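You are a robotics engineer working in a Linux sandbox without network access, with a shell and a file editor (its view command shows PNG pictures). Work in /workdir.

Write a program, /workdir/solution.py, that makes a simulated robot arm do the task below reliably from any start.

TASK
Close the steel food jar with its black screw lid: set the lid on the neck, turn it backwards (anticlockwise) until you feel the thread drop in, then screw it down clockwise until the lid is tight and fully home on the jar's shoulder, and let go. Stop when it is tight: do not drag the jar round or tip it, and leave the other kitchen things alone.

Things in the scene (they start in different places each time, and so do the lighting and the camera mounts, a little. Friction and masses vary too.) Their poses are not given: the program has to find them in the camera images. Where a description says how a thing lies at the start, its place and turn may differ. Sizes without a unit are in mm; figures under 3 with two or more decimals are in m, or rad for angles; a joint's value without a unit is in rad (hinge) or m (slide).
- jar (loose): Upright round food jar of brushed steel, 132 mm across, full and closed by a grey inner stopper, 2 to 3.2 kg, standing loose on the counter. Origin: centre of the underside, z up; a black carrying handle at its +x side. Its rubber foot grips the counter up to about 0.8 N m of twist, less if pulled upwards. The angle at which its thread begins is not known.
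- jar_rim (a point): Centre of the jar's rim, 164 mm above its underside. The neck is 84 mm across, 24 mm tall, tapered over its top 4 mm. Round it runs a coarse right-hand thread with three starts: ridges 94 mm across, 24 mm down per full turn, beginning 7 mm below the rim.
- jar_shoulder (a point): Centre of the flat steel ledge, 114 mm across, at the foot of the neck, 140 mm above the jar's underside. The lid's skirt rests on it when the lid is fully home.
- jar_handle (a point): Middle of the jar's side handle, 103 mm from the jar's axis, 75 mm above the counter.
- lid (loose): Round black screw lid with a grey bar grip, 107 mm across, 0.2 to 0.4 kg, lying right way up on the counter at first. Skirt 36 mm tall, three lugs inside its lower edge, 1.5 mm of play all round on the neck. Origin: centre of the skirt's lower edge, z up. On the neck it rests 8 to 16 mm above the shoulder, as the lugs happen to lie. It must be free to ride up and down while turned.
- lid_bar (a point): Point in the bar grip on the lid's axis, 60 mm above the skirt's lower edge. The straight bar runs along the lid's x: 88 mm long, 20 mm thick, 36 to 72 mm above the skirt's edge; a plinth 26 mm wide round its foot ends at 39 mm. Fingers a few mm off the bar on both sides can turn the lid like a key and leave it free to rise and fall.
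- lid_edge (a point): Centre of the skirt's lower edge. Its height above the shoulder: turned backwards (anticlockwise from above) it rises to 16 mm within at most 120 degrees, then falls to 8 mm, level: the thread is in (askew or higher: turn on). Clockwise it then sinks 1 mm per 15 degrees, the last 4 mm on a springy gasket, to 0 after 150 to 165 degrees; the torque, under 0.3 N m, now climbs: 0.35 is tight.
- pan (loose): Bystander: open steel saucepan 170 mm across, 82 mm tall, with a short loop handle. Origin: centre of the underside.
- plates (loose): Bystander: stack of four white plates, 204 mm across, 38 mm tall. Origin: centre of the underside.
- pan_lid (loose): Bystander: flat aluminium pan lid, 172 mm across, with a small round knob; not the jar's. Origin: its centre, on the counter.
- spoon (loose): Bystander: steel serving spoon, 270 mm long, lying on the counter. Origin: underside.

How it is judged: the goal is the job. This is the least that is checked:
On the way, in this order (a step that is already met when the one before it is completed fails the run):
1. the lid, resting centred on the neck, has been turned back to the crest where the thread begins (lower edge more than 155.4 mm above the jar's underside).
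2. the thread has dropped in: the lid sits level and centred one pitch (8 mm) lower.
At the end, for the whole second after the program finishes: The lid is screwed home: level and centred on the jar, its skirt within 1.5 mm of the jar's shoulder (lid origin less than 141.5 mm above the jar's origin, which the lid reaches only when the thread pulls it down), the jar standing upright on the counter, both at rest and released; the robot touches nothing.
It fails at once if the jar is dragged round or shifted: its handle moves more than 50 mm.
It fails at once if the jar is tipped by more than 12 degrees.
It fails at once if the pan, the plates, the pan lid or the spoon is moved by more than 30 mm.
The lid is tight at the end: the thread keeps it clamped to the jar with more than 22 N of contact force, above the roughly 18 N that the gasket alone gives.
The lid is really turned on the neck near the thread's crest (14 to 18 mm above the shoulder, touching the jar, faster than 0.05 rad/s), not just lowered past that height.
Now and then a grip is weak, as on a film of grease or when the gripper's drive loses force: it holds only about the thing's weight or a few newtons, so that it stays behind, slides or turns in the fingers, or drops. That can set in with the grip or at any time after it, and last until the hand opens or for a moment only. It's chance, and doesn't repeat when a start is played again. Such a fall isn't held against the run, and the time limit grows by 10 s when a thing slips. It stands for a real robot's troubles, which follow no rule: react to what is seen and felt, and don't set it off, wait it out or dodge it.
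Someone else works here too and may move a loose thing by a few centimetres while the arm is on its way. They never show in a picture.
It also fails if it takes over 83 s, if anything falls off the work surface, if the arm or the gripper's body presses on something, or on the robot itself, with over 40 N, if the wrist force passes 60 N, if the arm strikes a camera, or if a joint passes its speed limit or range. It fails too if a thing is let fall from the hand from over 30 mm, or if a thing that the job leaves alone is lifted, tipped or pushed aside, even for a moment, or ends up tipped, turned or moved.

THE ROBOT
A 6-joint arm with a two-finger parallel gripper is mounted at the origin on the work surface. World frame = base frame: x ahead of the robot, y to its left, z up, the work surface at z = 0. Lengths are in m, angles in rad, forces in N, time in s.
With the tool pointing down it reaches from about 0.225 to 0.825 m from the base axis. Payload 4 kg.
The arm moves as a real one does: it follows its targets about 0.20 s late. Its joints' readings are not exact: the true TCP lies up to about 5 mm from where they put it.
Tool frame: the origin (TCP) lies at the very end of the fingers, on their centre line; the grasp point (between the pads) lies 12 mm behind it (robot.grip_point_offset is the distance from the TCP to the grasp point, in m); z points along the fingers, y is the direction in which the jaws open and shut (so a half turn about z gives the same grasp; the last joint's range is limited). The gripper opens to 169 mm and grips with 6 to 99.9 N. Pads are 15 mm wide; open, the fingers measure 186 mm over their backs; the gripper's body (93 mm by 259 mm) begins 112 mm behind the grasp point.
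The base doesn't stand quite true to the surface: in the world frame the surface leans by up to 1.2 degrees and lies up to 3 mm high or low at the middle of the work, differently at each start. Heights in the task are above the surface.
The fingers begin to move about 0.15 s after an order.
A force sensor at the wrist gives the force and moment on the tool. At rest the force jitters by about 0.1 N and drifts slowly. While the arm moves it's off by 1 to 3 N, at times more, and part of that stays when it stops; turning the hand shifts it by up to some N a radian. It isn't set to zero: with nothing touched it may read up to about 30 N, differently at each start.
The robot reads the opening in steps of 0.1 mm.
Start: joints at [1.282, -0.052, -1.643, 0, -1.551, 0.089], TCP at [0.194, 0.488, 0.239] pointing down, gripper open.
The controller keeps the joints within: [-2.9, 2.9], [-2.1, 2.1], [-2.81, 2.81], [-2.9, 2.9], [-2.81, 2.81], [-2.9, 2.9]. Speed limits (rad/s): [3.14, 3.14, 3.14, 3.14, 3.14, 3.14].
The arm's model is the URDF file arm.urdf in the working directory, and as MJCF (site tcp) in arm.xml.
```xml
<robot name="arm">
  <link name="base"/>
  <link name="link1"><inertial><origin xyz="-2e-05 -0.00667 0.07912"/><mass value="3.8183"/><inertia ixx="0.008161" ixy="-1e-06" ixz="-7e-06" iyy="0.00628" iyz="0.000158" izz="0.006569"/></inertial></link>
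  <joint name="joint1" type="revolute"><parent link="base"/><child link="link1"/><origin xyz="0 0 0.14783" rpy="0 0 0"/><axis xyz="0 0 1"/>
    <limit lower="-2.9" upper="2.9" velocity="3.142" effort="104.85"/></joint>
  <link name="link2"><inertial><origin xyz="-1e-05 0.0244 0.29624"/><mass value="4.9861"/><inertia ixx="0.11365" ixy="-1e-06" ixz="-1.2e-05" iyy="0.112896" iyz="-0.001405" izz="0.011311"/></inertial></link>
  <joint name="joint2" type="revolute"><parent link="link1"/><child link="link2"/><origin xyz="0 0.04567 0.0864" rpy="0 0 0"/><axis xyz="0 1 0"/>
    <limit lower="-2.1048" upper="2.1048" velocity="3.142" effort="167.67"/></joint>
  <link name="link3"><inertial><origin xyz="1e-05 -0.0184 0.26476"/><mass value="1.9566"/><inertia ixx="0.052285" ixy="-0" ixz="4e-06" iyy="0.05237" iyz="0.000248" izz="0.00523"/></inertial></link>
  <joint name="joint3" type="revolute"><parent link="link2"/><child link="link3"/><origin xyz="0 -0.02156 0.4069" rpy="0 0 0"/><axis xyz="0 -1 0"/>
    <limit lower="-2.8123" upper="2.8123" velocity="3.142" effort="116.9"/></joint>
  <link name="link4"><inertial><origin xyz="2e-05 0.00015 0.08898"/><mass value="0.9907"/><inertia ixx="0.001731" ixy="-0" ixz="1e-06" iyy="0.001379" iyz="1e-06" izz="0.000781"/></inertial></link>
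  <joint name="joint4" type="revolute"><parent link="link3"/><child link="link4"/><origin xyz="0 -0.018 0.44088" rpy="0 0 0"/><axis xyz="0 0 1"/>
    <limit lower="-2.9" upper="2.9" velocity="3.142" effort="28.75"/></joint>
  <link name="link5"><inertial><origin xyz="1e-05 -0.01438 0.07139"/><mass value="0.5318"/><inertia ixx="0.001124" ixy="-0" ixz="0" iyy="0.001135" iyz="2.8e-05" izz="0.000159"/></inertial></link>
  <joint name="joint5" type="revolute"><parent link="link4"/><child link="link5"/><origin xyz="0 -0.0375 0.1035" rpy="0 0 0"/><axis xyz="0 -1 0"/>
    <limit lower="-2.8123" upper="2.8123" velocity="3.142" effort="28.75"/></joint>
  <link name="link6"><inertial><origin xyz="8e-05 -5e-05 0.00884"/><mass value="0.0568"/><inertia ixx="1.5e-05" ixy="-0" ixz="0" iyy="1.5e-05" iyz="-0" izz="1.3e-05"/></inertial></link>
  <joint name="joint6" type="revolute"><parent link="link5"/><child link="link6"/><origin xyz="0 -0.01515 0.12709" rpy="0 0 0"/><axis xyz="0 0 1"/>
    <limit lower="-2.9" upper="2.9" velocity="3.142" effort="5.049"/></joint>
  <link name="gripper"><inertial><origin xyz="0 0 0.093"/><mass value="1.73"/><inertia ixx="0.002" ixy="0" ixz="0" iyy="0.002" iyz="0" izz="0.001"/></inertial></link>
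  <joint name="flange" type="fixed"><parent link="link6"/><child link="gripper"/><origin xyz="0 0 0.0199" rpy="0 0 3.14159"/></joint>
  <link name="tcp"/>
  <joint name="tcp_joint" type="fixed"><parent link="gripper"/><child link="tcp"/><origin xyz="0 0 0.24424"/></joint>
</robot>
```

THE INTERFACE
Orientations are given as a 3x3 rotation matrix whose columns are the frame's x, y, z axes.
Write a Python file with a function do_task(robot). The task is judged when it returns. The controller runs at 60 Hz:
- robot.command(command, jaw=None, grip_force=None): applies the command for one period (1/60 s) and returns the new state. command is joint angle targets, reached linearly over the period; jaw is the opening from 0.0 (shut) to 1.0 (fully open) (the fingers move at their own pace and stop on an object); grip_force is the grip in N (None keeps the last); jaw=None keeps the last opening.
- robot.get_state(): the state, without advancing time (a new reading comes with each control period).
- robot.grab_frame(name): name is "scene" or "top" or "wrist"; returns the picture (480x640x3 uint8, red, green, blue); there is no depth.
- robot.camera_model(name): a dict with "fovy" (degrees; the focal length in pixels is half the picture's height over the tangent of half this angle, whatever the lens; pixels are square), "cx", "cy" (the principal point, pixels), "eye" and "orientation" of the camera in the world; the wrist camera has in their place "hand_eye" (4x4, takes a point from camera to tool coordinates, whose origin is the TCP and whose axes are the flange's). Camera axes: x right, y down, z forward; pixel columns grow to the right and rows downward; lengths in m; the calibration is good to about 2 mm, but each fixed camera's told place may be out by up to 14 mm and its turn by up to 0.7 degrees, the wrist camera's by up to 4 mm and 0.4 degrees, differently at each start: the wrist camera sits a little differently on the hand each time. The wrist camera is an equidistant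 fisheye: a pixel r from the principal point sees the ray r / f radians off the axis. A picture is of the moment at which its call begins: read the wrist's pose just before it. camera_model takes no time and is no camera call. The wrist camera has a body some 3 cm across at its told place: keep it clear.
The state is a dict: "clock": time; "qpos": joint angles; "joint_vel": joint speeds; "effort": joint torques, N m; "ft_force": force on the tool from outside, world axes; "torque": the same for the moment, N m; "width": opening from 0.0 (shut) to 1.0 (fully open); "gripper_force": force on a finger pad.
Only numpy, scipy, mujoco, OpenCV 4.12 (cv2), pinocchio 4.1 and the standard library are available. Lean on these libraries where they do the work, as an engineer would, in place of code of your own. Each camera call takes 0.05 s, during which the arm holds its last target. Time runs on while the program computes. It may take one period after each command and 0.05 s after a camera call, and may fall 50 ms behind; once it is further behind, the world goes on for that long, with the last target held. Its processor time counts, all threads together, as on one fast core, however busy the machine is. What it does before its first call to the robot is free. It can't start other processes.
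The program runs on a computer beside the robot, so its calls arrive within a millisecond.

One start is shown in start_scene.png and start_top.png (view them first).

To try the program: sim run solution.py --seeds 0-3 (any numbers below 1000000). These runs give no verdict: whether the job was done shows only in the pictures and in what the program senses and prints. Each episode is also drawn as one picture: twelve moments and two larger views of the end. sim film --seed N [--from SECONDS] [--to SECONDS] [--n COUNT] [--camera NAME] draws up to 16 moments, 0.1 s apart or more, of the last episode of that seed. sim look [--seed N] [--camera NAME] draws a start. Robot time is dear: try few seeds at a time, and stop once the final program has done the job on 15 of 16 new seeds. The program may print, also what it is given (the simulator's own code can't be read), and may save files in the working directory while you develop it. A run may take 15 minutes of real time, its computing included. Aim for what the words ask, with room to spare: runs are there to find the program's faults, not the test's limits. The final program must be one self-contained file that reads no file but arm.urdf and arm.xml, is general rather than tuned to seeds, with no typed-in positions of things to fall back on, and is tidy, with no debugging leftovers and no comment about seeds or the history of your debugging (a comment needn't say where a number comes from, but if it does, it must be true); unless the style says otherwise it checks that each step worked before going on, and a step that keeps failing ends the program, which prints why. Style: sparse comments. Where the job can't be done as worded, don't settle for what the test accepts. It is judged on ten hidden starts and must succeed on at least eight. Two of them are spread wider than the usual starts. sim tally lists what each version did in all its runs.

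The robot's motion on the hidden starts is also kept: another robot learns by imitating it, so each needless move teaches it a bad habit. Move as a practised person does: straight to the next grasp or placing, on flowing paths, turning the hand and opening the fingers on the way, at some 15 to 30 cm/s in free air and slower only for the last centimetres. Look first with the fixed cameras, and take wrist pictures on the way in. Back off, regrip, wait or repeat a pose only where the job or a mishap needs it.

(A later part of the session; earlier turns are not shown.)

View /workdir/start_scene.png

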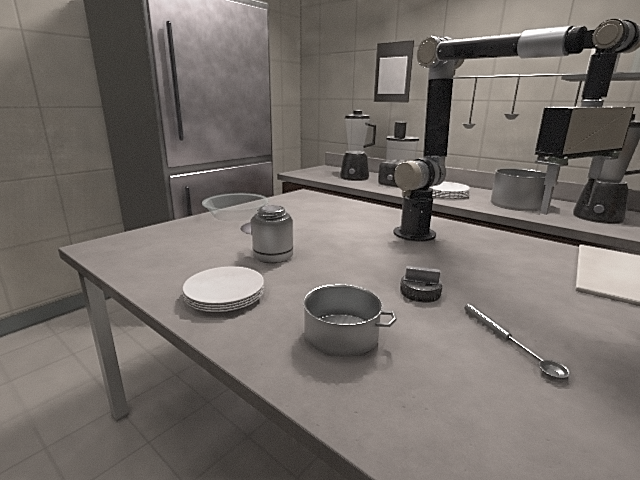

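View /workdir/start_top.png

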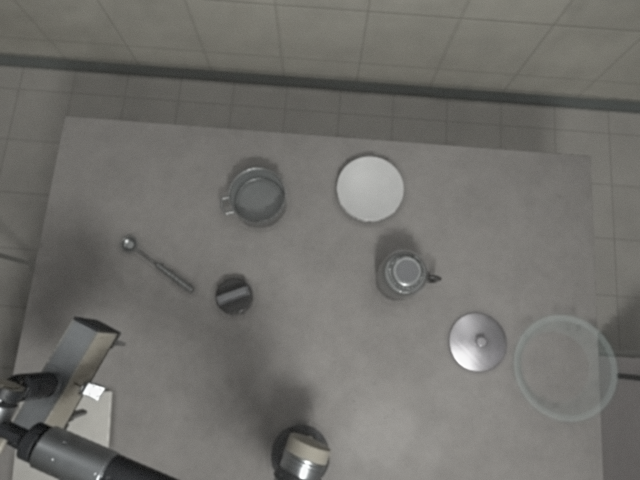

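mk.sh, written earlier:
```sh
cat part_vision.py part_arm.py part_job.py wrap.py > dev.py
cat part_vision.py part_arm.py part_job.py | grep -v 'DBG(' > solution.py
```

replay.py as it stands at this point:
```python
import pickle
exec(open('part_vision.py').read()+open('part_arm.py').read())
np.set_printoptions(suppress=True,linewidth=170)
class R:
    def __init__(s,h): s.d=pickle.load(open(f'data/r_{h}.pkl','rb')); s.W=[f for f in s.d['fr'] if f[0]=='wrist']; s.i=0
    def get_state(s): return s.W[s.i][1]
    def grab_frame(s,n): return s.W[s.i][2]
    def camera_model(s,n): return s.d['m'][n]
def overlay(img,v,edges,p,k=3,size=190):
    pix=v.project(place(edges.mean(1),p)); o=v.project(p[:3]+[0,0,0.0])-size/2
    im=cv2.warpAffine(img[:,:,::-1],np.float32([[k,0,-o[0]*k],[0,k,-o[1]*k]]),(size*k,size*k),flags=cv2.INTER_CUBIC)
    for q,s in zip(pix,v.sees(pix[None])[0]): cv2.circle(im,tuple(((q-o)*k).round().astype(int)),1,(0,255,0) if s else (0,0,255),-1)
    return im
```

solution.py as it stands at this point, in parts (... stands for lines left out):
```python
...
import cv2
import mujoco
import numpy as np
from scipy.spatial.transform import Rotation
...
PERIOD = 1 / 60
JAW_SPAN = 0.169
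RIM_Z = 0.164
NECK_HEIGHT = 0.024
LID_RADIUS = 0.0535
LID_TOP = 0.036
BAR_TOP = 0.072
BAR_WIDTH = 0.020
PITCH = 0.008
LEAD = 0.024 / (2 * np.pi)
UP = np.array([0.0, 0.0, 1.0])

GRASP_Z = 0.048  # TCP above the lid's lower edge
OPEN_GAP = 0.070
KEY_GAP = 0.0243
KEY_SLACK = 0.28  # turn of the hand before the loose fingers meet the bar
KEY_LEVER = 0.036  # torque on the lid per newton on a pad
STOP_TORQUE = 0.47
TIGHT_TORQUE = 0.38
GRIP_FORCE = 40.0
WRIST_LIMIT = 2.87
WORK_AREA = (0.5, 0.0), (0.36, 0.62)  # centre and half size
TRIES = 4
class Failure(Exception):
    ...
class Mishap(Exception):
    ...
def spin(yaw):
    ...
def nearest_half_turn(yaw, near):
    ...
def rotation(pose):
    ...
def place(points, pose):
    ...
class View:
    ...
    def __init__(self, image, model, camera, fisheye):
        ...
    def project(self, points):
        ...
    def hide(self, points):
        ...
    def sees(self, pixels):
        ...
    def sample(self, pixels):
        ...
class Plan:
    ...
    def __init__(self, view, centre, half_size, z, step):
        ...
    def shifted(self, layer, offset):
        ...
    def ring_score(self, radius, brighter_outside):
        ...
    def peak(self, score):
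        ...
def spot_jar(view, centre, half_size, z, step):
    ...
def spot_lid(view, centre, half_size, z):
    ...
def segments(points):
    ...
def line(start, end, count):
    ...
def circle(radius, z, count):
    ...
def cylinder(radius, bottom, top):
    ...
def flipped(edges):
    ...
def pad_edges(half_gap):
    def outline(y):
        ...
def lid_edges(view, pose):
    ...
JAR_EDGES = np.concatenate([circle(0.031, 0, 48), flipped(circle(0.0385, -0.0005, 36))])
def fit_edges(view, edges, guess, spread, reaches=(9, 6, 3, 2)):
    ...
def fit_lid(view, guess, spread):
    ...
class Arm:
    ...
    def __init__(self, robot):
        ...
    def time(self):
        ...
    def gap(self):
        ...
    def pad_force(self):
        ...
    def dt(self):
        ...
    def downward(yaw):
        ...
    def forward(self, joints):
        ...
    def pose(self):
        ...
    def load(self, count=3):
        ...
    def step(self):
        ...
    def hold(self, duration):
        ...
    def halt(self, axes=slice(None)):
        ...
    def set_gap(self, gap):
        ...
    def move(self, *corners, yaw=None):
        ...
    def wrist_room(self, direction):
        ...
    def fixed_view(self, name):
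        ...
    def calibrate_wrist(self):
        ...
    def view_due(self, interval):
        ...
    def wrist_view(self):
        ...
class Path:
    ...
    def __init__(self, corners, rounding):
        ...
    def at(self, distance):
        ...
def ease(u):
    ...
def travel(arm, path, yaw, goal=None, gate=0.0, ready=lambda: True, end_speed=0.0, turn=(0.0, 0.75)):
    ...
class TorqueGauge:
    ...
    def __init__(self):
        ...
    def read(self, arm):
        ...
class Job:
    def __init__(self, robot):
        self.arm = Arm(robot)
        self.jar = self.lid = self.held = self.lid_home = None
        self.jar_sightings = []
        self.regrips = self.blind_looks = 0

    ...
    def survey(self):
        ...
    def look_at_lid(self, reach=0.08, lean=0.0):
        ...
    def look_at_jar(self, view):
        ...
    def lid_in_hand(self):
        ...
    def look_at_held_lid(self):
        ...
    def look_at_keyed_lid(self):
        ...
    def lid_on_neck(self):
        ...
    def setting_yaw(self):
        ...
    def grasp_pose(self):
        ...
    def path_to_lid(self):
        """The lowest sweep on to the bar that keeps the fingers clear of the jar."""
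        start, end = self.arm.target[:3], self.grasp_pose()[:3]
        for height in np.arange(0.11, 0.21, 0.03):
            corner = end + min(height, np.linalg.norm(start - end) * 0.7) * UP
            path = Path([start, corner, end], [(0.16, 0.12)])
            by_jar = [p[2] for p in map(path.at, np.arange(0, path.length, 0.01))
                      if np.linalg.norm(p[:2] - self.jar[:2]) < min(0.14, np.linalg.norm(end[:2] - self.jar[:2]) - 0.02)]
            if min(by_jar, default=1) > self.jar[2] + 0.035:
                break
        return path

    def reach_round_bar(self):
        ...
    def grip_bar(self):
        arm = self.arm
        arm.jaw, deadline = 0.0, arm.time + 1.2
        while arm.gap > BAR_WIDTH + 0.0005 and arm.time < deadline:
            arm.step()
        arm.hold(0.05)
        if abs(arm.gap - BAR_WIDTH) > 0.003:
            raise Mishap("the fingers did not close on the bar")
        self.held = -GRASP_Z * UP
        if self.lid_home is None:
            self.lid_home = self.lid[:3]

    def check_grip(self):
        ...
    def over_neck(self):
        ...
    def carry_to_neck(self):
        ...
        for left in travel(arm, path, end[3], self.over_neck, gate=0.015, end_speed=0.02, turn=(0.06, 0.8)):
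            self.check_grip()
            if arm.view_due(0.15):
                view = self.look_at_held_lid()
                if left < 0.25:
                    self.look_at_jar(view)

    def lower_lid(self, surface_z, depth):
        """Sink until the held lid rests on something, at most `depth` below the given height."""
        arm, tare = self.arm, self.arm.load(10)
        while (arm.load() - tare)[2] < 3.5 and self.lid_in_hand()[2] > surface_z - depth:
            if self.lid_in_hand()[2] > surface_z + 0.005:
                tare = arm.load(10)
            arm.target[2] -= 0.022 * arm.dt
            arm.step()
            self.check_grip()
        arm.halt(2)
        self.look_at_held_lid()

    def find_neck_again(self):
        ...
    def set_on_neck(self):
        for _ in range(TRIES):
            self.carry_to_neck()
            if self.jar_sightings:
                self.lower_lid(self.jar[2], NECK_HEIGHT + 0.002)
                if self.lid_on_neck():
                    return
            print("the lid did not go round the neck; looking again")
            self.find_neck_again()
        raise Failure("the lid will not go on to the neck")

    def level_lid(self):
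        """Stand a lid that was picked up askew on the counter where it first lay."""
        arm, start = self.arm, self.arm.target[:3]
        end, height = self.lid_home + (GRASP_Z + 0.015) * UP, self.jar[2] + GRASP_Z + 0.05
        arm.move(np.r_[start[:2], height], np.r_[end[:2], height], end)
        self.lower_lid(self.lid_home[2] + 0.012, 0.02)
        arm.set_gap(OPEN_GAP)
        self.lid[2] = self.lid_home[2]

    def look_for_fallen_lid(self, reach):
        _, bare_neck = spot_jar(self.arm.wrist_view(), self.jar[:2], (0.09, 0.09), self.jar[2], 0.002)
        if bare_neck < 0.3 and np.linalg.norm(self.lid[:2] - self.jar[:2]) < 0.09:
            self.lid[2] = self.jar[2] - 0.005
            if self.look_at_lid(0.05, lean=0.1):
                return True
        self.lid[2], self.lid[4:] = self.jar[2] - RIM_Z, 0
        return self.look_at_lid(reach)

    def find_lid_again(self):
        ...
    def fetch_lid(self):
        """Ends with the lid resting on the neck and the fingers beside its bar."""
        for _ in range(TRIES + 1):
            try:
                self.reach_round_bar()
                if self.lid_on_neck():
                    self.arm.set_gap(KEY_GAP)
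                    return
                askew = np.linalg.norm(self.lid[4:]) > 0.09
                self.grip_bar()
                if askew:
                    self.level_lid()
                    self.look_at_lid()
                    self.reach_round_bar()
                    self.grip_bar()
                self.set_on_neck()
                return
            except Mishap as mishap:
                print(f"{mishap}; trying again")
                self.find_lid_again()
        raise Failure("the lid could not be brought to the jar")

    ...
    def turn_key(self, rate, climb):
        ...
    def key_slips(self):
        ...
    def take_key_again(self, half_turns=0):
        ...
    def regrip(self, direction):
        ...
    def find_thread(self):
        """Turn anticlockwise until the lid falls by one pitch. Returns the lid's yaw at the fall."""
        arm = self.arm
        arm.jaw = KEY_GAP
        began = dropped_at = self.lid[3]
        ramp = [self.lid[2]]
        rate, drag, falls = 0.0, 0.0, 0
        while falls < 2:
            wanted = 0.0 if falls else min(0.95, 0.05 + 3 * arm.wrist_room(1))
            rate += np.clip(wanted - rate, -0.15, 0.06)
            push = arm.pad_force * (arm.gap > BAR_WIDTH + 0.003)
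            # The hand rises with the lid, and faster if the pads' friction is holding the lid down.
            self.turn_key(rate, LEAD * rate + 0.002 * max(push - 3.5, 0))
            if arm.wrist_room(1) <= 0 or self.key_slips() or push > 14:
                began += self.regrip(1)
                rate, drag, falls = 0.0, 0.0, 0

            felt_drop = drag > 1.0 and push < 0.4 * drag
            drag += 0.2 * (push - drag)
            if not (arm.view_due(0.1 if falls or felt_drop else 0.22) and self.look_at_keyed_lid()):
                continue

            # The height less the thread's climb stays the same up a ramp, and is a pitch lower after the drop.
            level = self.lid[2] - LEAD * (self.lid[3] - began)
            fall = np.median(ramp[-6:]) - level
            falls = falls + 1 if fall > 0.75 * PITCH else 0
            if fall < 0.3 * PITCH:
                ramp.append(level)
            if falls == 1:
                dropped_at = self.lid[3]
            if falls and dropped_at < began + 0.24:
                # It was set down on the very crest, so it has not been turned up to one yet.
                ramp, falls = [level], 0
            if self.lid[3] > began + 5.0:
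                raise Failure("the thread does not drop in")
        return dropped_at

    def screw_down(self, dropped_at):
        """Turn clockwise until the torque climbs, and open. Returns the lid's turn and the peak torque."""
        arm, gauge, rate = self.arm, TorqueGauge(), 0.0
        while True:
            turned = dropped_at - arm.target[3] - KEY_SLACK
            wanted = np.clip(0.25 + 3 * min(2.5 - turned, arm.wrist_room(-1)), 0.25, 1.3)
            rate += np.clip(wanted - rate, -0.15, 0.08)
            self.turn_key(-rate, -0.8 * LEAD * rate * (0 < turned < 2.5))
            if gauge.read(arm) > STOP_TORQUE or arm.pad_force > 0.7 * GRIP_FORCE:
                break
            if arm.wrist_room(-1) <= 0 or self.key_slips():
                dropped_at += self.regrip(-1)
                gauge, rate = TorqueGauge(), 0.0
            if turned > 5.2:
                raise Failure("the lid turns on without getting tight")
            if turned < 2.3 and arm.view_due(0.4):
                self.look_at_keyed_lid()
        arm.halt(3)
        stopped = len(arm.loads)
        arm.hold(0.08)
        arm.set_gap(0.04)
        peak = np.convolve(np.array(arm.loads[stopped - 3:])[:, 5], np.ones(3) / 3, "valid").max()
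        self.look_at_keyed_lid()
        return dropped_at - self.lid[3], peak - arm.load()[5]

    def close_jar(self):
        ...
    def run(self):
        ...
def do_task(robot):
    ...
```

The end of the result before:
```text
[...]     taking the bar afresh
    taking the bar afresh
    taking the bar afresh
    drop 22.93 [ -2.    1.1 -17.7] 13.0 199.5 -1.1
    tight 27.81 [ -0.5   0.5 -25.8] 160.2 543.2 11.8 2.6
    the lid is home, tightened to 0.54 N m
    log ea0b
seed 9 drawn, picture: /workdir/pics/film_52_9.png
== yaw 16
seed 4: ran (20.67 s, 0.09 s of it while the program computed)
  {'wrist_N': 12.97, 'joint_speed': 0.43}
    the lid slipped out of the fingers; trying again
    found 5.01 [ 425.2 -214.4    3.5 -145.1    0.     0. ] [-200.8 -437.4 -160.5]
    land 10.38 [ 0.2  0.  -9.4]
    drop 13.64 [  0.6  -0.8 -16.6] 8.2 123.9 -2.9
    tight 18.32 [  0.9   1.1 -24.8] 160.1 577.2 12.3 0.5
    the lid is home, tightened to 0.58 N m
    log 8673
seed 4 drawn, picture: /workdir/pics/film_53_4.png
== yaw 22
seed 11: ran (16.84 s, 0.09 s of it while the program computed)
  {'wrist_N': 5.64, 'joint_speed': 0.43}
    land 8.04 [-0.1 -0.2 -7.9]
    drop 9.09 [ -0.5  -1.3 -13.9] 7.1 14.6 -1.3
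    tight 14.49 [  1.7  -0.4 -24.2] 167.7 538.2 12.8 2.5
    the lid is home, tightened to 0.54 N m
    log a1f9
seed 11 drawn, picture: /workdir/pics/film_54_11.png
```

```bash
cd /workdir; python - <<'E'
s=open('part_job.py').read()
def rep(a,b):
    global s
    assert a in s,a
    s=s.replace(a,b)
a=s.index("    def level_lid"); b=s.index("    def look_for_fallen_lid"); s=s[:a]+s[b:]
rep('''                askew = np.linalg.norm(self.lid[4:]) > 0.09
                self.grip_bar()
                if askew:
                    self.level_lid()
                    self.look_at_lid()
                    self.reach_round_bar()
                    self.grip_bar()
''','''                self.grip_bar()
''')
rep('''        if self.lid_home is None:
            self.lid_home = self.lid[:3]
''','')
rep(" = self.lid_home = None"," = None")
rep('''    def lower_lid(self, surface_z, depth):
        """Sink until the held lid rests on something, at most `depth` below the given height."""
        arm, tare = self.arm, self.arm.load(10)
        while (arm.load() - tare)[2] < 3.5 and self.lid_in_hand()[2] > surface_z - depth:
            if self.lid_in_hand()[2] > surface_z + 0.005:''','''    def lower_lid(self):
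        """Sink until the held lid rests on something, but not below the shoulder."""
        arm, tare = self.arm, self.arm.load(10)
        while (arm.load() - tare)[2] < 3.5 and self.lid_in_hand()[2] > self.jar[2] - NECK_HEIGHT - 0.002:
            if self.lid_in_hand()[2] > self.jar[2] + 0.005:''')
rep("self.lower_lid(self.jar[2], NECK_HEIGHT + 0.002)","self.lower_lid()")
rep("min(0.95, 0.05","min(0.8, 0.05")
rep('''            if gauge.read(arm) > STOP_TORQUE or arm.pad_force > 0.7 * GRIP_FORCE:
''','''            torque = gauge.read(arm) if turned > -0.1 else 0.0
            if (torque > STOP_TORQUE and arm.pad_force > 6.5) or arm.pad_force > 0.7 * GRIP_FORCE:
''')
rep('''            by_jar = [p[2] for p in map(path.at, np.arange(0, path.length, 0.01))
                      if np.linalg.norm(p[:2] - self.jar[:2]) < min(0.14, np.linalg.norm(end[:2] - self.jar[:2]) - 0.02)]
''','''            by_jar = [p[2] for p in map(path.at, np.arange(0, path.length, 0.01))
                      if np.linalg.norm(p[:2] - self.jar[:2]) < berth]
''')
rep('''        for height in np.arange(0.11''','''        berth = min(0.14, np.linalg.norm(end[:2] - self.jar[:2]) - 0.02)
        for height in np.arange(0.11''')
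open('part_job.py','w').write(s)
s=open('part_vision.py').read()
rep("KEY_LEVER = 0.036","KEY_LEVER = 0.04")
open('part_vision.py','w').write(s)
E
sh mk.sh; cat solution.py; awk 'length>120' solution.py
```

```text
"""Close a screw-top jar: set the lid on, turn it back until the thread drops in, screw it tight."""
import cv2
import mujoco
import numpy as np
from scipy.spatial.transform import Rotation

cv2.setNumThreads(1)

PERIOD = 1 / 60
JAW_SPAN = 0.169
RIM_Z = 0.164
NECK_HEIGHT = 0.024
LID_RADIUS = 0.0535
LID_TOP = 0.036
BAR_TOP = 0.072
BAR_WIDTH = 0.020
PITCH = 0.008
LEAD = 0.024 / (2 * np.pi)
UP = np.array([0.0, 0.0, 1.0])

GRASP_Z = 0.048  # TCP above the lid's lower edge
OPEN_GAP = 0.070
KEY_GAP = 0.0243
KEY_SLACK = 0.28  # turn of the hand before the loose fingers meet the bar
KEY_LEVER = 0.04  # torque on the lid per newton on a pad
STOP_TORQUE = 0.47
TIGHT_TORQUE = 0.38
GRIP_FORCE = 40.0
WRIST_LIMIT = 2.87
WORK_AREA = (0.5, 0.0), (0.36, 0.62)  # centre and half size
TRIES = 4


class Failure(Exception):
    """The job cannot go on."""


class Mishap(Exception):
    """A step went wrong and may be tried again."""


def spin(yaw):
    c, s = np.cos(yaw), np.sin(yaw)
    return np.array([[c, -s, 0], [s, c, 0], [0, 0, 1.0]])


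def nearest_half_turn(yaw, near):
    return yaw + np.pi * np.round((near - yaw) / np.pi)


def rotation(pose):
    """Poses are (x, y, z, yaw, lean about x, lean about y)."""
    return cv2.Rodrigues(np.array([pose[4], pose[5], 0.0]))[0] @ spin(pose[3])


def place(points, pose):
    return points @ rotation(pose).T + pose[:3]


class View:
    """One grey picture together with the camera that took it."""

    def __init__(self, image, model, camera, fisheye):
        self.grey = cv2.cvtColor(image, cv2.COLOR_RGB2GRAY).astype(np.float32) + 12
        self.clear = np.ones(self.grey.shape, np.uint8)
        self.focal = image.shape[0] / 2 / np.tan(np.radians(model["fovy"]) / 2)
        self.centre = np.array([model["cx"], model["cy"]])
        self.axes, self.eye, self.fisheye = camera[:3, :3], camera[:3, 3], fisheye

    def project(self, points):
        p = (points - self.eye) @ self.axes
        if self.fisheye:
            r = np.hypot(p[..., 0], p[..., 1]) + 1e-12
            scale = np.arctan2(r, p[..., 2]) / r
        else:
            scale = 1 / p[..., 2]
        return self.centre + self.focal * p[..., :2] * scale[..., None]

    def hide(self, points):
        hull = cv2.convexHull(self.project(points).round().astype(np.int32))
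        cv2.fillConvexPoly(self.clear, hull, 0)

    def sees(self, pixels):
        return cv2.remap(self.clear, pixels.astype(np.float32), None, cv2.INTER_NEAREST) > 0

    def sample(self, pixels):
        return cv2.remap(self.grey, pixels.astype(np.float32), None, cv2.INTER_LINEAR,
                         borderMode=cv2.BORDER_REPLICATE)


class Plan:
    """Log brightness on a level grid, as if everything in the picture lay at height z."""

    def __init__(self, view, centre, half_size, z, step):
        self.xs, self.ys = (c + np.arange(-h, h, step) for c, h in zip(centre, half_size))
        self.step = step
        pixels = view.project(np.stack(np.broadcast_arrays(self.xs[:, None], self.ys, z), -1))
        self.value = cv2.GaussianBlur(np.log(view.sample(pixels)), (0, 0), 0.5)
        self.clear = view.sees(pixels)

    def shifted(self, layer, offset):
        move = np.float32([[1, 0, offset[1] / self.step], [0, 1, offset[0] / self.step]])
        return cv2.warpAffine(layer, move, layer.shape[::-1], flags=cv2.INTER_LINEAR | cv2.WARP_INVERSE_MAP,
                              borderMode=cv2.BORDER_REPLICATE)

    def ring_score(self, radius, brighter_outside):
        """Up to 1 where a circular edge is centred; glare can swap its sides, so that costs only a part."""
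        reach = round(radius / self.step) + 3
        dx, dy = np.mgrid[-reach:reach + 1, -reach:reach + 1]
        ring = np.exp(-(np.hypot(dx, dy) - radius / self.step) ** 2)
        outward = np.exp(1j * np.arctan2(dy, dx)) * (1 if brighter_outside else -1)
        slope = np.dstack(np.gradient(self.value)) @ [1, 1j]
        slope *= self.clear / np.hypot(abs(slope), 0.012)
        return sum(cv2.filter2D(part(slope ** power), -1, part(outward ** power) * ring * share / ring.sum(),
                                borderType=cv2.BORDER_CONSTANT)
                   for power, share in ((1, 0.4), (2, 0.6)) for part in (np.real, np.imag))

    def peak(self, score):
        i, j = np.unravel_index(cv2.GaussianBlur(score, (0, 0), 1.0).argmax(), score.shape)
        return (i, j), [self.xs[i], self.ys[j]]


def spot_jar(view, centre, half_size, z, step):
    """Search for the edges of stopper, rim and ledge. Returns the rim's pose and a score up to 1."""
    rim, ledge = (Plan(view, centre, half_size, z - depth, step) for depth in (0, NECK_HEIGHT))
    score = (rim.ring_score(0.031, True) + rim.ring_score(0.039, False) + ledge.ring_score(0.0575, False)) / 3
    cell, xy = rim.peak(score)
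    return np.r_[xy, z, 0, 0, 0], score[cell]


def spot_lid(view, centre, half_size, z):
    """Search for a dark disc with a lighter bar. Returns the lid's pose and a score up to 1."""
    top, bar = (Plan(view, centre, half_size, z + height, 0.003) for height in (0.03, BAR_TOP))
    yaws, bars = np.linspace(0, np.pi, 18, endpoint=False), []
    for yaw in yaws:
        along, across = spin(yaw)[:2, :2].T
        beside = np.maximum(*(bar.shifted(bar.value, k * across) for k in (-0.021, 0.021)))
        ridge = np.clip((bar.value - beside) / 0.2, -1, 1)
        bars.append(sum(bar.shifted(ridge, k * along) for k in (-0.03, 0, 0.03)) / 3)
    score = 0.65 * top.ring_score(LID_RADIUS, True) + 0.35 * np.max(bars, 0)
    cell, xy = top.peak(score)
    votes = np.array([max(layer[cell], 0) ** 2 for layer in bars])
    return np.r_[xy, z, np.angle(votes @ np.exp(2j * yaws)) / 2, 0, 0], score[cell]


# Edge models are lists of short segments; seen from the camera, the brighter side is on their right.
def segments(points):
    return np.stack([points[:-1], points[1:]], 1)


def line(start, end, count):
    return segments(np.linspace(start, end, count + 1))


def circle(radius, z, count):
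    angles = np.linspace(0, 2 * np.pi, count + 1)
    return segments(np.stack(np.broadcast_arrays(radius * np.cos(angles), radius * np.sin(angles), z), 1))


def cylinder(radius, bottom, top):
    return np.concatenate([circle(radius, z, 24)[:, 0] for z in (bottom, top)])


def flipped(edges):
    return edges[:, ::-1]


def pad_edges(half_gap):
    def outline(y):
        return np.concatenate([line([-0.0075, y, -0.022], [-0.007, y, -0.002], 10),
                               line([-0.005, y, 0], [0.005, y, 0], 8),
                               line([0.007, y, -0.002], [0.0075, y, -0.030], 10)])
    return np.concatenate([outline(-half_gap), flipped(outline(half_gap))])


def lid_edges(view, pose):
    """The outlines of the lid and of its bar, as they appear from this camera."""
    eye = (view.eye - pose[:3]) @ rotation(pose)
    outline, skirt = circle(LID_RADIUS, 0.034, 72), circle(0.0527, 0.002, 72)
    radial = outline.mean(1)[:, :2]
    facing = ((eye[:2] - radial) * radial).sum(1) > 0
    outline[facing] = skirt[facing]
    edges = [outline, line([0.047, 0.010, 0.038], [0.047, -0.010, 0.038], 5)] if eye[0] > 0.035 else [outline]
    for side in (-1, 1):
        plinth_hidden = 0.010 + (0.010 - side * eye[1]) * 0.031 / (eye[2] - 0.069) > 0.013
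        y, z = (0.010, 0.069) if plinth_hidden else (0.013, 0.038)
        edges.append(line([-0.041 * side, y * side, z], [0.041 * side, y * side, z], 18))
    return np.concatenate(edges)


JAR_EDGES = np.concatenate([circle(0.031, 0, 48), flipped(circle(0.0385, -0.0005, 36))])


def fit_edges(view, edges, guess, spread, reaches=(9, 6, 3, 2)):
    """Pull an edge model on to the picture's edges, searching `reaches` pixels to either side.

    Returns the pose, the share of the visible edges that match, and the share that is visible.
    """
    pose, spread, middles = np.array(guess, float), np.array(spread), edges.mean(1)
    rows = np.arange(len(edges))
    for reach in reaches:
        ends = view.project(place(edges, pose))
        pixels = view.project(place(middles, pose))
        along = ends[:, 1] - ends[:, 0]
        along /= np.linalg.norm(along, axis=1, keepdims=True)
        normal = along[:, ::-1] * [-1, 1]
        visible = view.sees(pixels[None])[0]

        offsets = np.arange(-reach - 1.5, reach + 1.6, 0.5)
        across = pixels[:, None] + offsets[:, None] * normal[:, None]
        profile = sum(view.sample(across + k * along[:, None]) for k in (-1.2, 0, 1.2))
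        slope = (profile[:, 4:] - profile[:, :-4]) / profile.mean(1, keepdims=True)
        before, here, after, offsets = slope[:, :-2], slope[:, 1:-1], slope[:, 2:], offsets[3:-3]
        peaks = here * (here >= after) * (here > before)
        best = (peaks * np.exp(-0.5 * (offsets / reach) ** 2)).argmax(1)
        found = visible & (peaks[rows, best] > 0.025)
        a, b, c = before[rows, best], here[rows, best], after[rows, best]
        gap = offsets[best] + found * 0.25 * (a - c) / np.minimum(a - 2 * b + c, -1e-6)

        jacobian = np.stack([((view.project(place(middles, pose + 1e-3 * nudge)) - pixels) * normal).sum(1) / 1e-3
                             for nudge in np.diag(spread)], 1)
        drift = (pose - guess) / np.maximum(spread, 1e-9)
        step = np.zeros(6)
        for scale in reach * np.array([1, 0.5, 0.3, 0.25]):
            weighted = jacobian.T * found / (1 + ((gap - jacobian @ step) / max(scale, 0.8)) ** 2) ** 2
            step = np.linalg.solve(weighted @ jacobian + np.eye(6), weighted @ gap - drift)
        pose += step * spread
    matched = found & (abs(gap - jacobian @ step) < 1.0)
    return pose, matched.sum() / max(visible.sum(), 1), visible.mean()


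def fit_lid(view, guess, spread):
    pose, _, _ = fit_edges(view, lid_edges(view, guess), guess, spread)
    pose, match, visible = fit_edges(view, lid_edges(view, pose), pose, spread, reaches=(3, 2))
    return pose, match * (visible > 0.4)


class Arm:
    """The arm with its tool pointing down; `target` is the commanded (x, y, z, yaw) of the TCP."""

    def __init__(self, robot):
        self.model = mujoco.MjModel.from_xml_path("arm.xml")
        self.data = mujoco.MjData(self.model)
        self.robot = robot
        self.state = robot.get_state()
        self.joints = self.state["qpos"].copy()
        self.target = self.pose()
        tool = self.forward(self.joints)[:3, :3]
        self.slant = Rotation.from_matrix(tool @ self.downward(self.target[3]).T).as_rotvec()
        self.jaw = JAW_SPAN
        self.commanded_at = self.viewed_at = self.time
        self.loads = [np.r_[self.state["ft_force"], self.state["torque"]]]
        self.wrist = robot.camera_model("wrist")
        self.hand_eye = np.array(self.wrist["hand_eye"])

    @property
    def time(self):
        return self.state["clock"]

    @property
    def gap(self):
        return self.state["width"] * JAW_SPAN

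    @property
    def pad_force(self):
        return self.state["gripper_force"]

    @property
    def dt(self):
        """Time the next command has to cover; longer than a period after a picture."""
        return min(self.robot.get_state()["clock"] - self.commanded_at, 0.07) + PERIOD

    @staticmethod
    def downward(yaw):
        return spin(yaw) * [1, -1, -1]

    def forward(self, joints):
        self.data.qpos[:] = joints
        mujoco.mj_kinematics(self.model, self.data)
        frame = np.eye(4)
        frame[:3, :3], frame[:3, 3] = self.data.site_xmat[0].reshape(3, 3), self.data.site_xpos[0]
        return frame

    def pose(self):
        joints = self.state["qpos"]
        frame = self.forward(joints)
        yaw = nearest_half_turn(np.arctan2(frame[1, 0], frame[0, 0]), joints[0] - joints[5])
        return np.r_[frame[:3, 3], yaw]

    def load(self, count=3):
        """Wrist force and moment, averaged over the last readings."""
        return np.mean(self.loads[-count:], 0)

    def step(self):
        self.slant *= 0.9
        tool = Rotation.from_rotvec(self.slant).as_matrix() @ self.downward(self.target[3])
        jacobian = np.zeros((6, 6))
        for _ in range(3):
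            frame = self.forward(self.joints)
            mujoco.mj_comPos(self.model, self.data)
            mujoco.mj_jacSite(self.model, self.data, jacobian[:3], jacobian[3:], 0)
            error = np.r_[self.target[:3] - frame[:3, 3], Rotation.from_matrix(tool @ frame[:3, :3].T).as_rotvec()]
            self.joints += np.clip(np.linalg.solve(jacobian, error), -0.08, 0.08)
        self.state = self.robot.command(self.joints.copy(), self.jaw / JAW_SPAN, GRIP_FORCE)
        self.commanded_at = self.time
        self.loads.append(np.r_[self.state["ft_force"], self.state["torque"]])

    def hold(self, duration):
        end = self.time + duration
        while self.time < end:
            self.step()

    def halt(self, axes=slice(None)):
        """Stop where the arm is, not at the target it lags behind."""
        self.target[axes] = self.pose()[axes]

    def set_gap(self, gap):
        self.jaw, end = gap, self.time + 1.0
        while abs(self.gap - gap) > 0.002 and self.time < end:
            self.step()

    def move(self, *corners, yaw=None):
        path = Path([self.target[:3], *corners], [(0.04, 0.04)] * (len(corners) - 1))
        for _ in travel(self, path, self.target[3] if yaw is None else yaw):
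            pass

    def wrist_room(self, direction):
        """How far the hand can still turn anticlockwise (1) or clockwise (-1)."""
        return WRIST_LIMIT + direction * self.joints[5]

    def fixed_view(self, name):
        model, camera = self.robot.camera_model(name), np.eye(4)
        camera[:3, :3], camera[:3, 3] = model["orientation"], model["eye"]
        return View(self.robot.grab_frame(name), model, camera, False)

    def calibrate_wrist(self):
        """Correct the wrist camera's place by where it sees the open finger pads."""
        view = View(self.robot.grab_frame("wrist"), self.wrist, self.hand_eye, True)
        pads, match, _ = fit_edges(view, pad_edges(self.gap / 2), np.zeros(6), [0.003, 0.003, 0.003, 0.004, 0, 0])
        if match > 0.6:
            error = np.eye(4)
            error[:3, :3], error[:3, 3] = rotation(pads), pads[:3]
            self.hand_eye = np.linalg.solve(error, self.hand_eye)

    def view_due(self, interval):
        return self.time > self.viewed_at + interval

    def wrist_view(self):
        self.state = self.robot.get_state()
        self.viewed_at = self.time
        tool = self.forward(self.state["qpos"])
        view = View(self.robot.grab_frame("wrist"), self.wrist, tool @ self.hand_eye, True)
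        view.clear[305:] = 0
        for side in (-1, 1):
            finger = np.array([[x, side * (self.gap / 2 + y), z] for x in (-0.009, 0.009)
                               for y, z in ((-0.001, 0.001), (0.009, 0.001), (-0.001, -0.06), (0.02, -0.06))])
            view.hide(finger @ tool[:3, :3].T + tool[:3, 3])
        return view


class Path:
    """Straight lines through `corners`, each inner corner rounded over a length before and after it."""
< truncated lines 363-454 >
...pread)
        if match < 0.75:
            guess, _ = spot_lid(view, self.lid[:2], (reach + 0.06,) * 2, self.lid[2])
            guess[3] = nearest_half_turn(guess[3], self.lid[3])
            pose, match = max((pose, match), fit_lid(view, guess, spread), key=lambda fit: fit[1])
        if match > 0.58:
            self.lid = pose
        return match > 0.58

    def look_at_jar(self, view):
        """Triangulate the rim from the recent sightings; one that disagrees means it was moved."""
        guess, score = spot_jar(view, self.jar[:2], (0.12, 0.12), self.jar[2], 0.0015)
        pose, match, visible = fit_edges(view, JAR_EDGES, guess, [0.01, 0.01, 0.006, 0, 0, 0], reaches=(4, 3, 2))
        if score < 0.25 or match < 0.5 or visible < 0.35:
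            return
        ray = pose[:3] - view.eye
        sideways = np.eye(3) - 0.98 * np.outer(ray, ray) / (ray @ ray)
        if np.linalg.norm(sideways @ (pose - self.jar)[:3]) > 0.005:
            self.jar_sightings = []
        weight = sideways * (match * visible) ** 2 / (0.08 + np.linalg.norm(ray[:2])) ** 3
        self.jar_sightings.append((weight, weight @ pose[:3]))
        self.jar[:3] = np.linalg.solve(*(sum(terms) for terms in zip(*self.jar_sightings)))

    def lid_in_hand(self):
        hand = self.arm.pose()
        return np.r_[hand[:3] + spin(hand[3]) @ self.held, hand[3], 0, 0]

    def look_at_held_lid(self):
        """Measure how the lid sits in the fingers. Returns the view with the lid masked out."""
        view, hand = self.arm.wrist_view(), self.arm.pose()
        pose, match = fit_lid(view, self.lid_in_hand(), (0.004, 0.002, 0.006, 0.01, 0, 0))
        if match > 0.55:
            self.held = spin(-hand[3]) @ (pose[:3] - hand[:3])
        self.lid = self.lid_in_hand()
        view.hide(self.lid[:3] + cylinder(0.056, 0, LID_TOP))
        return view

    def look_at_keyed_lid(self):
        yaw, guess = self.arm.pose()[3], self.lid.copy()
        guess[3:] = np.clip(guess[3], yaw - KEY_SLACK, yaw + KEY_SLACK), 0, 0
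        pose, match = fit_lid(self.arm.wrist_view(), guess, (0.004, 0.004, 0.006, 0.2, 0, 0))
        self.blind_looks = 0 if match > 0.5 else self.blind_looks + 1
        if self.blind_looks > 12:
            raise Failure("the lid is not to be seen between the fingers")
        if match > 0.5:
            self.lid = pose
        return match > 0.5

    def lid_on_neck(self):
        offset = self.lid[:3] - self.jar[:3]
        return np.linalg.norm(offset[:2]) < 0.006 and -NECK_HEIGHT < offset[2] < -0.0035

    # Fetching the lid

    def setting_yaw(self):
        """The yaw that leaves the last joint room for both the turn back and the turn down."""
        return np.arctan2(self.jar[1], self.jar[0]) + 0.19

    def grasp_pose(self):
        return np.r_[place(GRASP_Z * UP, self.lid), self.lid[3]]

    def path_to_lid(self):
        """The lowest sweep on to the bar that keeps the fingers clear of the jar."""
        start, end = self.arm.target[:3], self.grasp_pose()[:3]
        berth = min(0.14, np.linalg.norm(end[:2] - self.jar[:2]) - 0.02)
        for height in np.arange(0.11, 0.21, 0.03):
            corner = end + min(height, np.linalg.norm(start - end) * 0.7) * UP
            path = Path([start, corner, end], [(0.16, 0.12)])
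            by_jar = [p[2] for p in map(path.at, np.arange(0, path.length, 0.01))
                      if np.linalg.norm(p[:2] - self.jar[:2]) < berth]
            if min(by_jar, default=1) > self.jar[2] + 0.035:
                break
        return path

    def reach_round_bar(self):
        arm = self.arm
        beside_jar = 0.08 < np.linalg.norm(self.lid[:2] - self.jar[:2]) < 0.18
        arm.jaw = 0.04 if beside_jar else OPEN_GAP
        bearing = np.arctan2(self.lid[1], self.lid[0])
        handy = np.clip((self.setting_yaw() + arm.target[3]) / 2, bearing - 1.1, bearing + 1.1)
        self.lid[3] = nearest_half_turn(self.lid[3], handy)
        lean = 0.1 * self.lid[4:].any()
        seen_at, tare, deadline = -np.inf, None, np.inf
        for left in travel(arm, self.path_to_lid(), self.lid[3], self.grasp_pose, gate=0.05,
                           ready=lambda: arm.time < seen_at + 0.45):
            if left < 0.25 and arm.view_due(0.17) and self.look_at_lid(lean=lean):
                seen_at = arm.time
            if tare is None and left < 0.08:
                tare, deadline = arm.load(15), arm.time + 3
            if arm.time > deadline:
                raise Mishap("the lid is not to be seen under the hand")
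            if tare is not None and np.linalg.norm((arm.load() - tare)[:3]) > 12:
                arm.halt()
                raise Mishap("the hand met something on the way down")

    def grip_bar(self):
        arm = self.arm
        arm.jaw, deadline = 0.0, arm.time + 1.2
        while arm.gap > BAR_WIDTH + 0.0005 and arm.time < deadline:
            arm.step()
        arm.hold(0.05)
        if abs(arm.gap - BAR_WIDTH) > 0.003:
            raise Mishap("the fingers did not close on the bar")
        self.held = -GRASP_Z * UP

    def check_grip(self):
        if self.arm.gap < BAR_WIDTH - 0.004:
            raise Mishap("the lid slipped out of the fingers")

    def over_neck(self):
        yaw = self.setting_yaw()
        return np.r_[self.jar[:3] + 0.004 * UP - spin(yaw) @ self.held, yaw]

    def carry_to_neck(self):
        arm, start, end = self.arm, self.arm.target[:3], self.over_neck()
        height = max(end[2] + 0.035, start[2])
        room = np.linalg.norm(end[:2] - start[:2]) - 0.15
        path = Path([start, np.r_[start[:2], height], np.r_[end[:2], height], end[:3]],
                    [(0.16, np.clip(1.4 * room, 0.02, 0.2)), (0.05, 0.025)])
        for left in travel(arm, path, end[3], self.over_neck, gate=0.015, end_speed=0.02, turn=(0.06, 0.8)):
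            self.check_grip()
            if arm.view_due(0.15):
                view = self.look_at_held_lid()
                if left < 0.25:
                    self.look_at_jar(view)

    def lower_lid(self):
        """Sink until the held lid rests on something, but not below the shoulder."""
        arm, tare = self.arm, self.arm.load(10)
        while (arm.load() - tare)[2] < 3.5 and self.lid_in_hand()[2] > self.jar[2] - NECK_HEIGHT - 0.002:
            if self.lid_in_hand()[2] > self.jar[2] + 0.005:
                tare = arm.load(10)
            arm.target[2] -= 0.022 * arm.dt
            arm.step()
            self.check_grip()
        arm.halt(2)
        self.look_at_held_lid()

    def find_neck_again(self):
        """Lift the lid and draw it back until the camera sees the neck past it."""
        arm = self.arm
        above = np.r_[arm.target[:2], self.over_neck()[2] + 0.035]
        arm.move(above, above + spin(arm.target[3]) @ [-0.075, 0, 0], yaw=self.setting_yaw())
        arm.hold(0.15)
        self.check_grip()
        self.jar_sightings = []
        self.look_at_jar(self.look_at_held_lid())

    def set_on_neck(self):
        for _ in range(TRIES):
            self.carry_to_neck()
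            if self.jar_sightings:
                self.lower_lid()
                if self.lid_on_neck():
                    return
            print("the lid did not go round the neck; looking again")
            self.find_neck_again()
        raise Failure("the lid will not go on to the neck")

    def look_for_fallen_lid(self, reach):
        _, bare_neck = spot_jar(self.arm.wrist_view(), self.jar[:2], (0.09, 0.09), self.jar[2], 0.002)
        if bare_neck < 0.3 and np.linalg.norm(self.lid[:2] - self.jar[:2]) < 0.09:
            self.lid[2] = self.jar[2] - 0.005
            if self.look_at_lid(0.05, lean=0.1):
                return True
        self.lid[2], self.lid[4:] = self.jar[2] - RIM_Z, 0
        return self.look_at_lid(reach)

    def find_lid_again(self):
        """Rise, and wait until the lid is seen at rest on the counter or on the jar."""
        arm = self.arm
        arm.jaw = OPEN_GAP
        for height, back, reach in ((self.lid[2] + 0.1, 0, 0.2), (0.32, 0, 0.4), (0.32, 0.1, 0.4)):
            arm.move(np.r_[arm.target[:2], max(arm.target[2], height)] - back * spin(arm.target[3])[:, 0])
            for _ in range(4):
                arm.hold(0.15)
                before = self.lid.copy()
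                if self.look_for_fallen_lid(reach) and np.linalg.norm((self.lid - before)[:3]) < 0.003:
                    return
        raise Failure("the lid is not to be seen lying right way up")

    def fetch_lid(self):
        """Ends with the lid resting on the neck and the fingers beside its bar."""
        for _ in range(TRIES + 1):
            try:
                self.reach_round_bar()
                if self.lid_on_neck():
                    self.arm.set_gap(KEY_GAP)
                    return
                self.grip_bar()
                self.set_on_neck()
                return
            except Mishap as mishap:
                print(f"{mishap}; trying again")
                self.find_lid_again()
        raise Failure("the lid could not be brought to the jar")

    # Turning the lid like a key

    def turn_key(self, rate, climb):
        """One step of turning. While unloaded, the hand drifts back to its place on the bar."""
        arm, dt = self.arm, self.arm.dt
        error = self.grasp_pose()[:3] - arm.target[:3]
        excess = (error - np.clip(error, -0.003, 0.003)) * (arm.pad_force < 0.3)
        arm.target += np.r_[np.clip(6 * excess, -0.025, 0.025) + climb * UP, rate] * dt
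        arm.step()

    def key_slips(self):
        return self.arm.gap > KEY_GAP + 0.003

    def take_key_again(self, half_turns=0):
        """Open, line the fingers up with the bar, and close loosely on it."""
        arm = self.arm
        arm.halt(3)
        arm.set_gap(0.11 if half_turns else 0.05)
        self.look_at_keyed_lid()
        self.lid[3] += np.pi * half_turns
        start, end = arm.target.copy(), self.grasp_pose()
        end[3] = np.clip(end[3], arm.joints[0] - WRIST_LIMIT, arm.joints[0] + WRIST_LIMIT)
        progress, duration = 0, 0.4 + abs(end[3] - start[3]) / 1.2
        while progress < 1:
            progress += arm.dt / duration
            arm.target = start + (end - start) * ease(progress)
            arm.step()
        arm.hold(0.1)
        arm.set_gap(KEY_GAP)

    def regrip(self, direction):
        """Take the bar afresh, half a turn back if the wrist has run out. Returns the change in the lid's yaw."""
        self.regrips += 1
        if self.regrips > 2 * TRIES:
            raise Failure("the lid will not turn in the fingers")
        half_turns = -direction * (self.arm.wrist_room(direction) < 0.3)
        print("taking the bar afresh")
        self.take_key_again(half_turns)
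        return np.pi * half_turns

    def find_thread(self):
        """Turn anticlockwise until the lid falls by one pitch. Returns the lid's yaw at the fall."""
        arm = self.arm
        arm.jaw = KEY_GAP
        began = dropped_at = self.lid[3]
        ramp = [self.lid[2]]
        rate, drag, falls = 0.0, 0.0, 0
        while falls < 2:
            wanted = 0.0 if falls else min(0.8, 0.05 + 3 * arm.wrist_room(1))
            rate += np.clip(wanted - rate, -0.15, 0.06)
            push = arm.pad_force * (arm.gap > BAR_WIDTH + 0.003)
            # The hand rises with the lid, and faster if the pads' friction is holding the lid down.
            self.turn_key(rate, LEAD * rate + 0.002 * max(push - 3.5, 0))
            if arm.wrist_room(1) <= 0 or self.key_slips() or push > 14:
                began += self.regrip(1)
                rate, drag, falls = 0.0, 0.0, 0

            felt_drop = drag > 1.0 and push < 0.4 * drag
            drag += 0.2 * (push - drag)
            if not (arm.view_due(0.1 if falls or felt_drop else 0.22) and self.look_at_keyed_lid()):
                continue

            # The height less the thread's climb stays the same up a ramp, and is a pitch lower after the drop.
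            level = self.lid[2] - LEAD * (self.lid[3] - began)
            fall = np.median(ramp[-6:]) - level
            falls = falls + 1 if fall > 0.75 * PITCH else 0
            if fall < 0.3 * PITCH:
                ramp.append(level)
            if falls == 1:
                dropped_at = self.lid[3]
            if falls and dropped_at < began + 0.24:
                # It was set down on the very crest, so it has not been turned up to one yet.
                ramp, falls = [level], 0
            if self.lid[3] > began + 5.0:
                raise Failure("the thread does not drop in")
        return dropped_at

    def screw_down(self, dropped_at):
        """Turn clockwise until the torque climbs, and open. Returns the lid's turn and the peak torque."""
        arm, gauge, rate = self.arm, TorqueGauge(), 0.0
        while True:
            turned = dropped_at - arm.target[3] - KEY_SLACK
            wanted = np.clip(0.25 + 3 * min(2.5 - turned, arm.wrist_room(-1)), 0.25, 1.3)
            rate += np.clip(wanted - rate, -0.15, 0.08)
            self.turn_key(-rate, -0.8 * LEAD * rate * (0 < turned < 2.5))
            torque = gauge.read(arm) if turned > -0.1 else 0.0
            if (torque > STOP_TORQUE and arm.pad_force > 6.5) or arm.pad_force > 0.7 * GRIP_FORCE:
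                break
            if arm.wrist_room(-1) <= 0 or self.key_slips():
                dropped_at += self.regrip(-1)
                gauge, rate = TorqueGauge(), 0.0
            if turned > 5.2:
                raise Failure("the lid turns on without getting tight")
            if turned < 2.3 and arm.view_due(0.4):
                self.look_at_keyed_lid()
        arm.halt(3)
        stopped = len(arm.loads)
        arm.hold(0.08)
        arm.set_gap(0.04)
        peak = np.convolve(np.array(arm.loads[stopped - 3:])[:, 5], np.ones(3) / 3, "valid").max()
        self.look_at_keyed_lid()
        return dropped_at - self.lid[3], peak - arm.load()[5]

    def close_jar(self):
        turned = None
        for _ in range(TRIES):
            if turned is None:
                dropped_at = self.find_thread()
                thread_z = self.lid[2]
            turned, torque = self.screw_down(dropped_at)
            if turned < 2.4 or self.lid[2] > thread_z - 0.5 * PITCH:
                print("the lid jammed before it was home; turning it back")
                turned = None
            elif torque > TIGHT_TORQUE:
                return torque
            else:
                dropped_at = self.lid[3] + turned
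            self.take_key_again()
        raise Failure("the lid does not go tight and home")

    def run(self):
        self.survey()
        self.fetch_lid()
        torque = self.close_jar()
        self.arm.move(self.arm.target[:3] + 0.06 * UP)
        self.arm.hold(0.2)
        print(f"the lid is home, tightened to {torque:.2f} N m")


def do_task(robot):
    try:
        Job(robot).run()
    except Failure as failure:
        print(f"stopped: {failure}")
```

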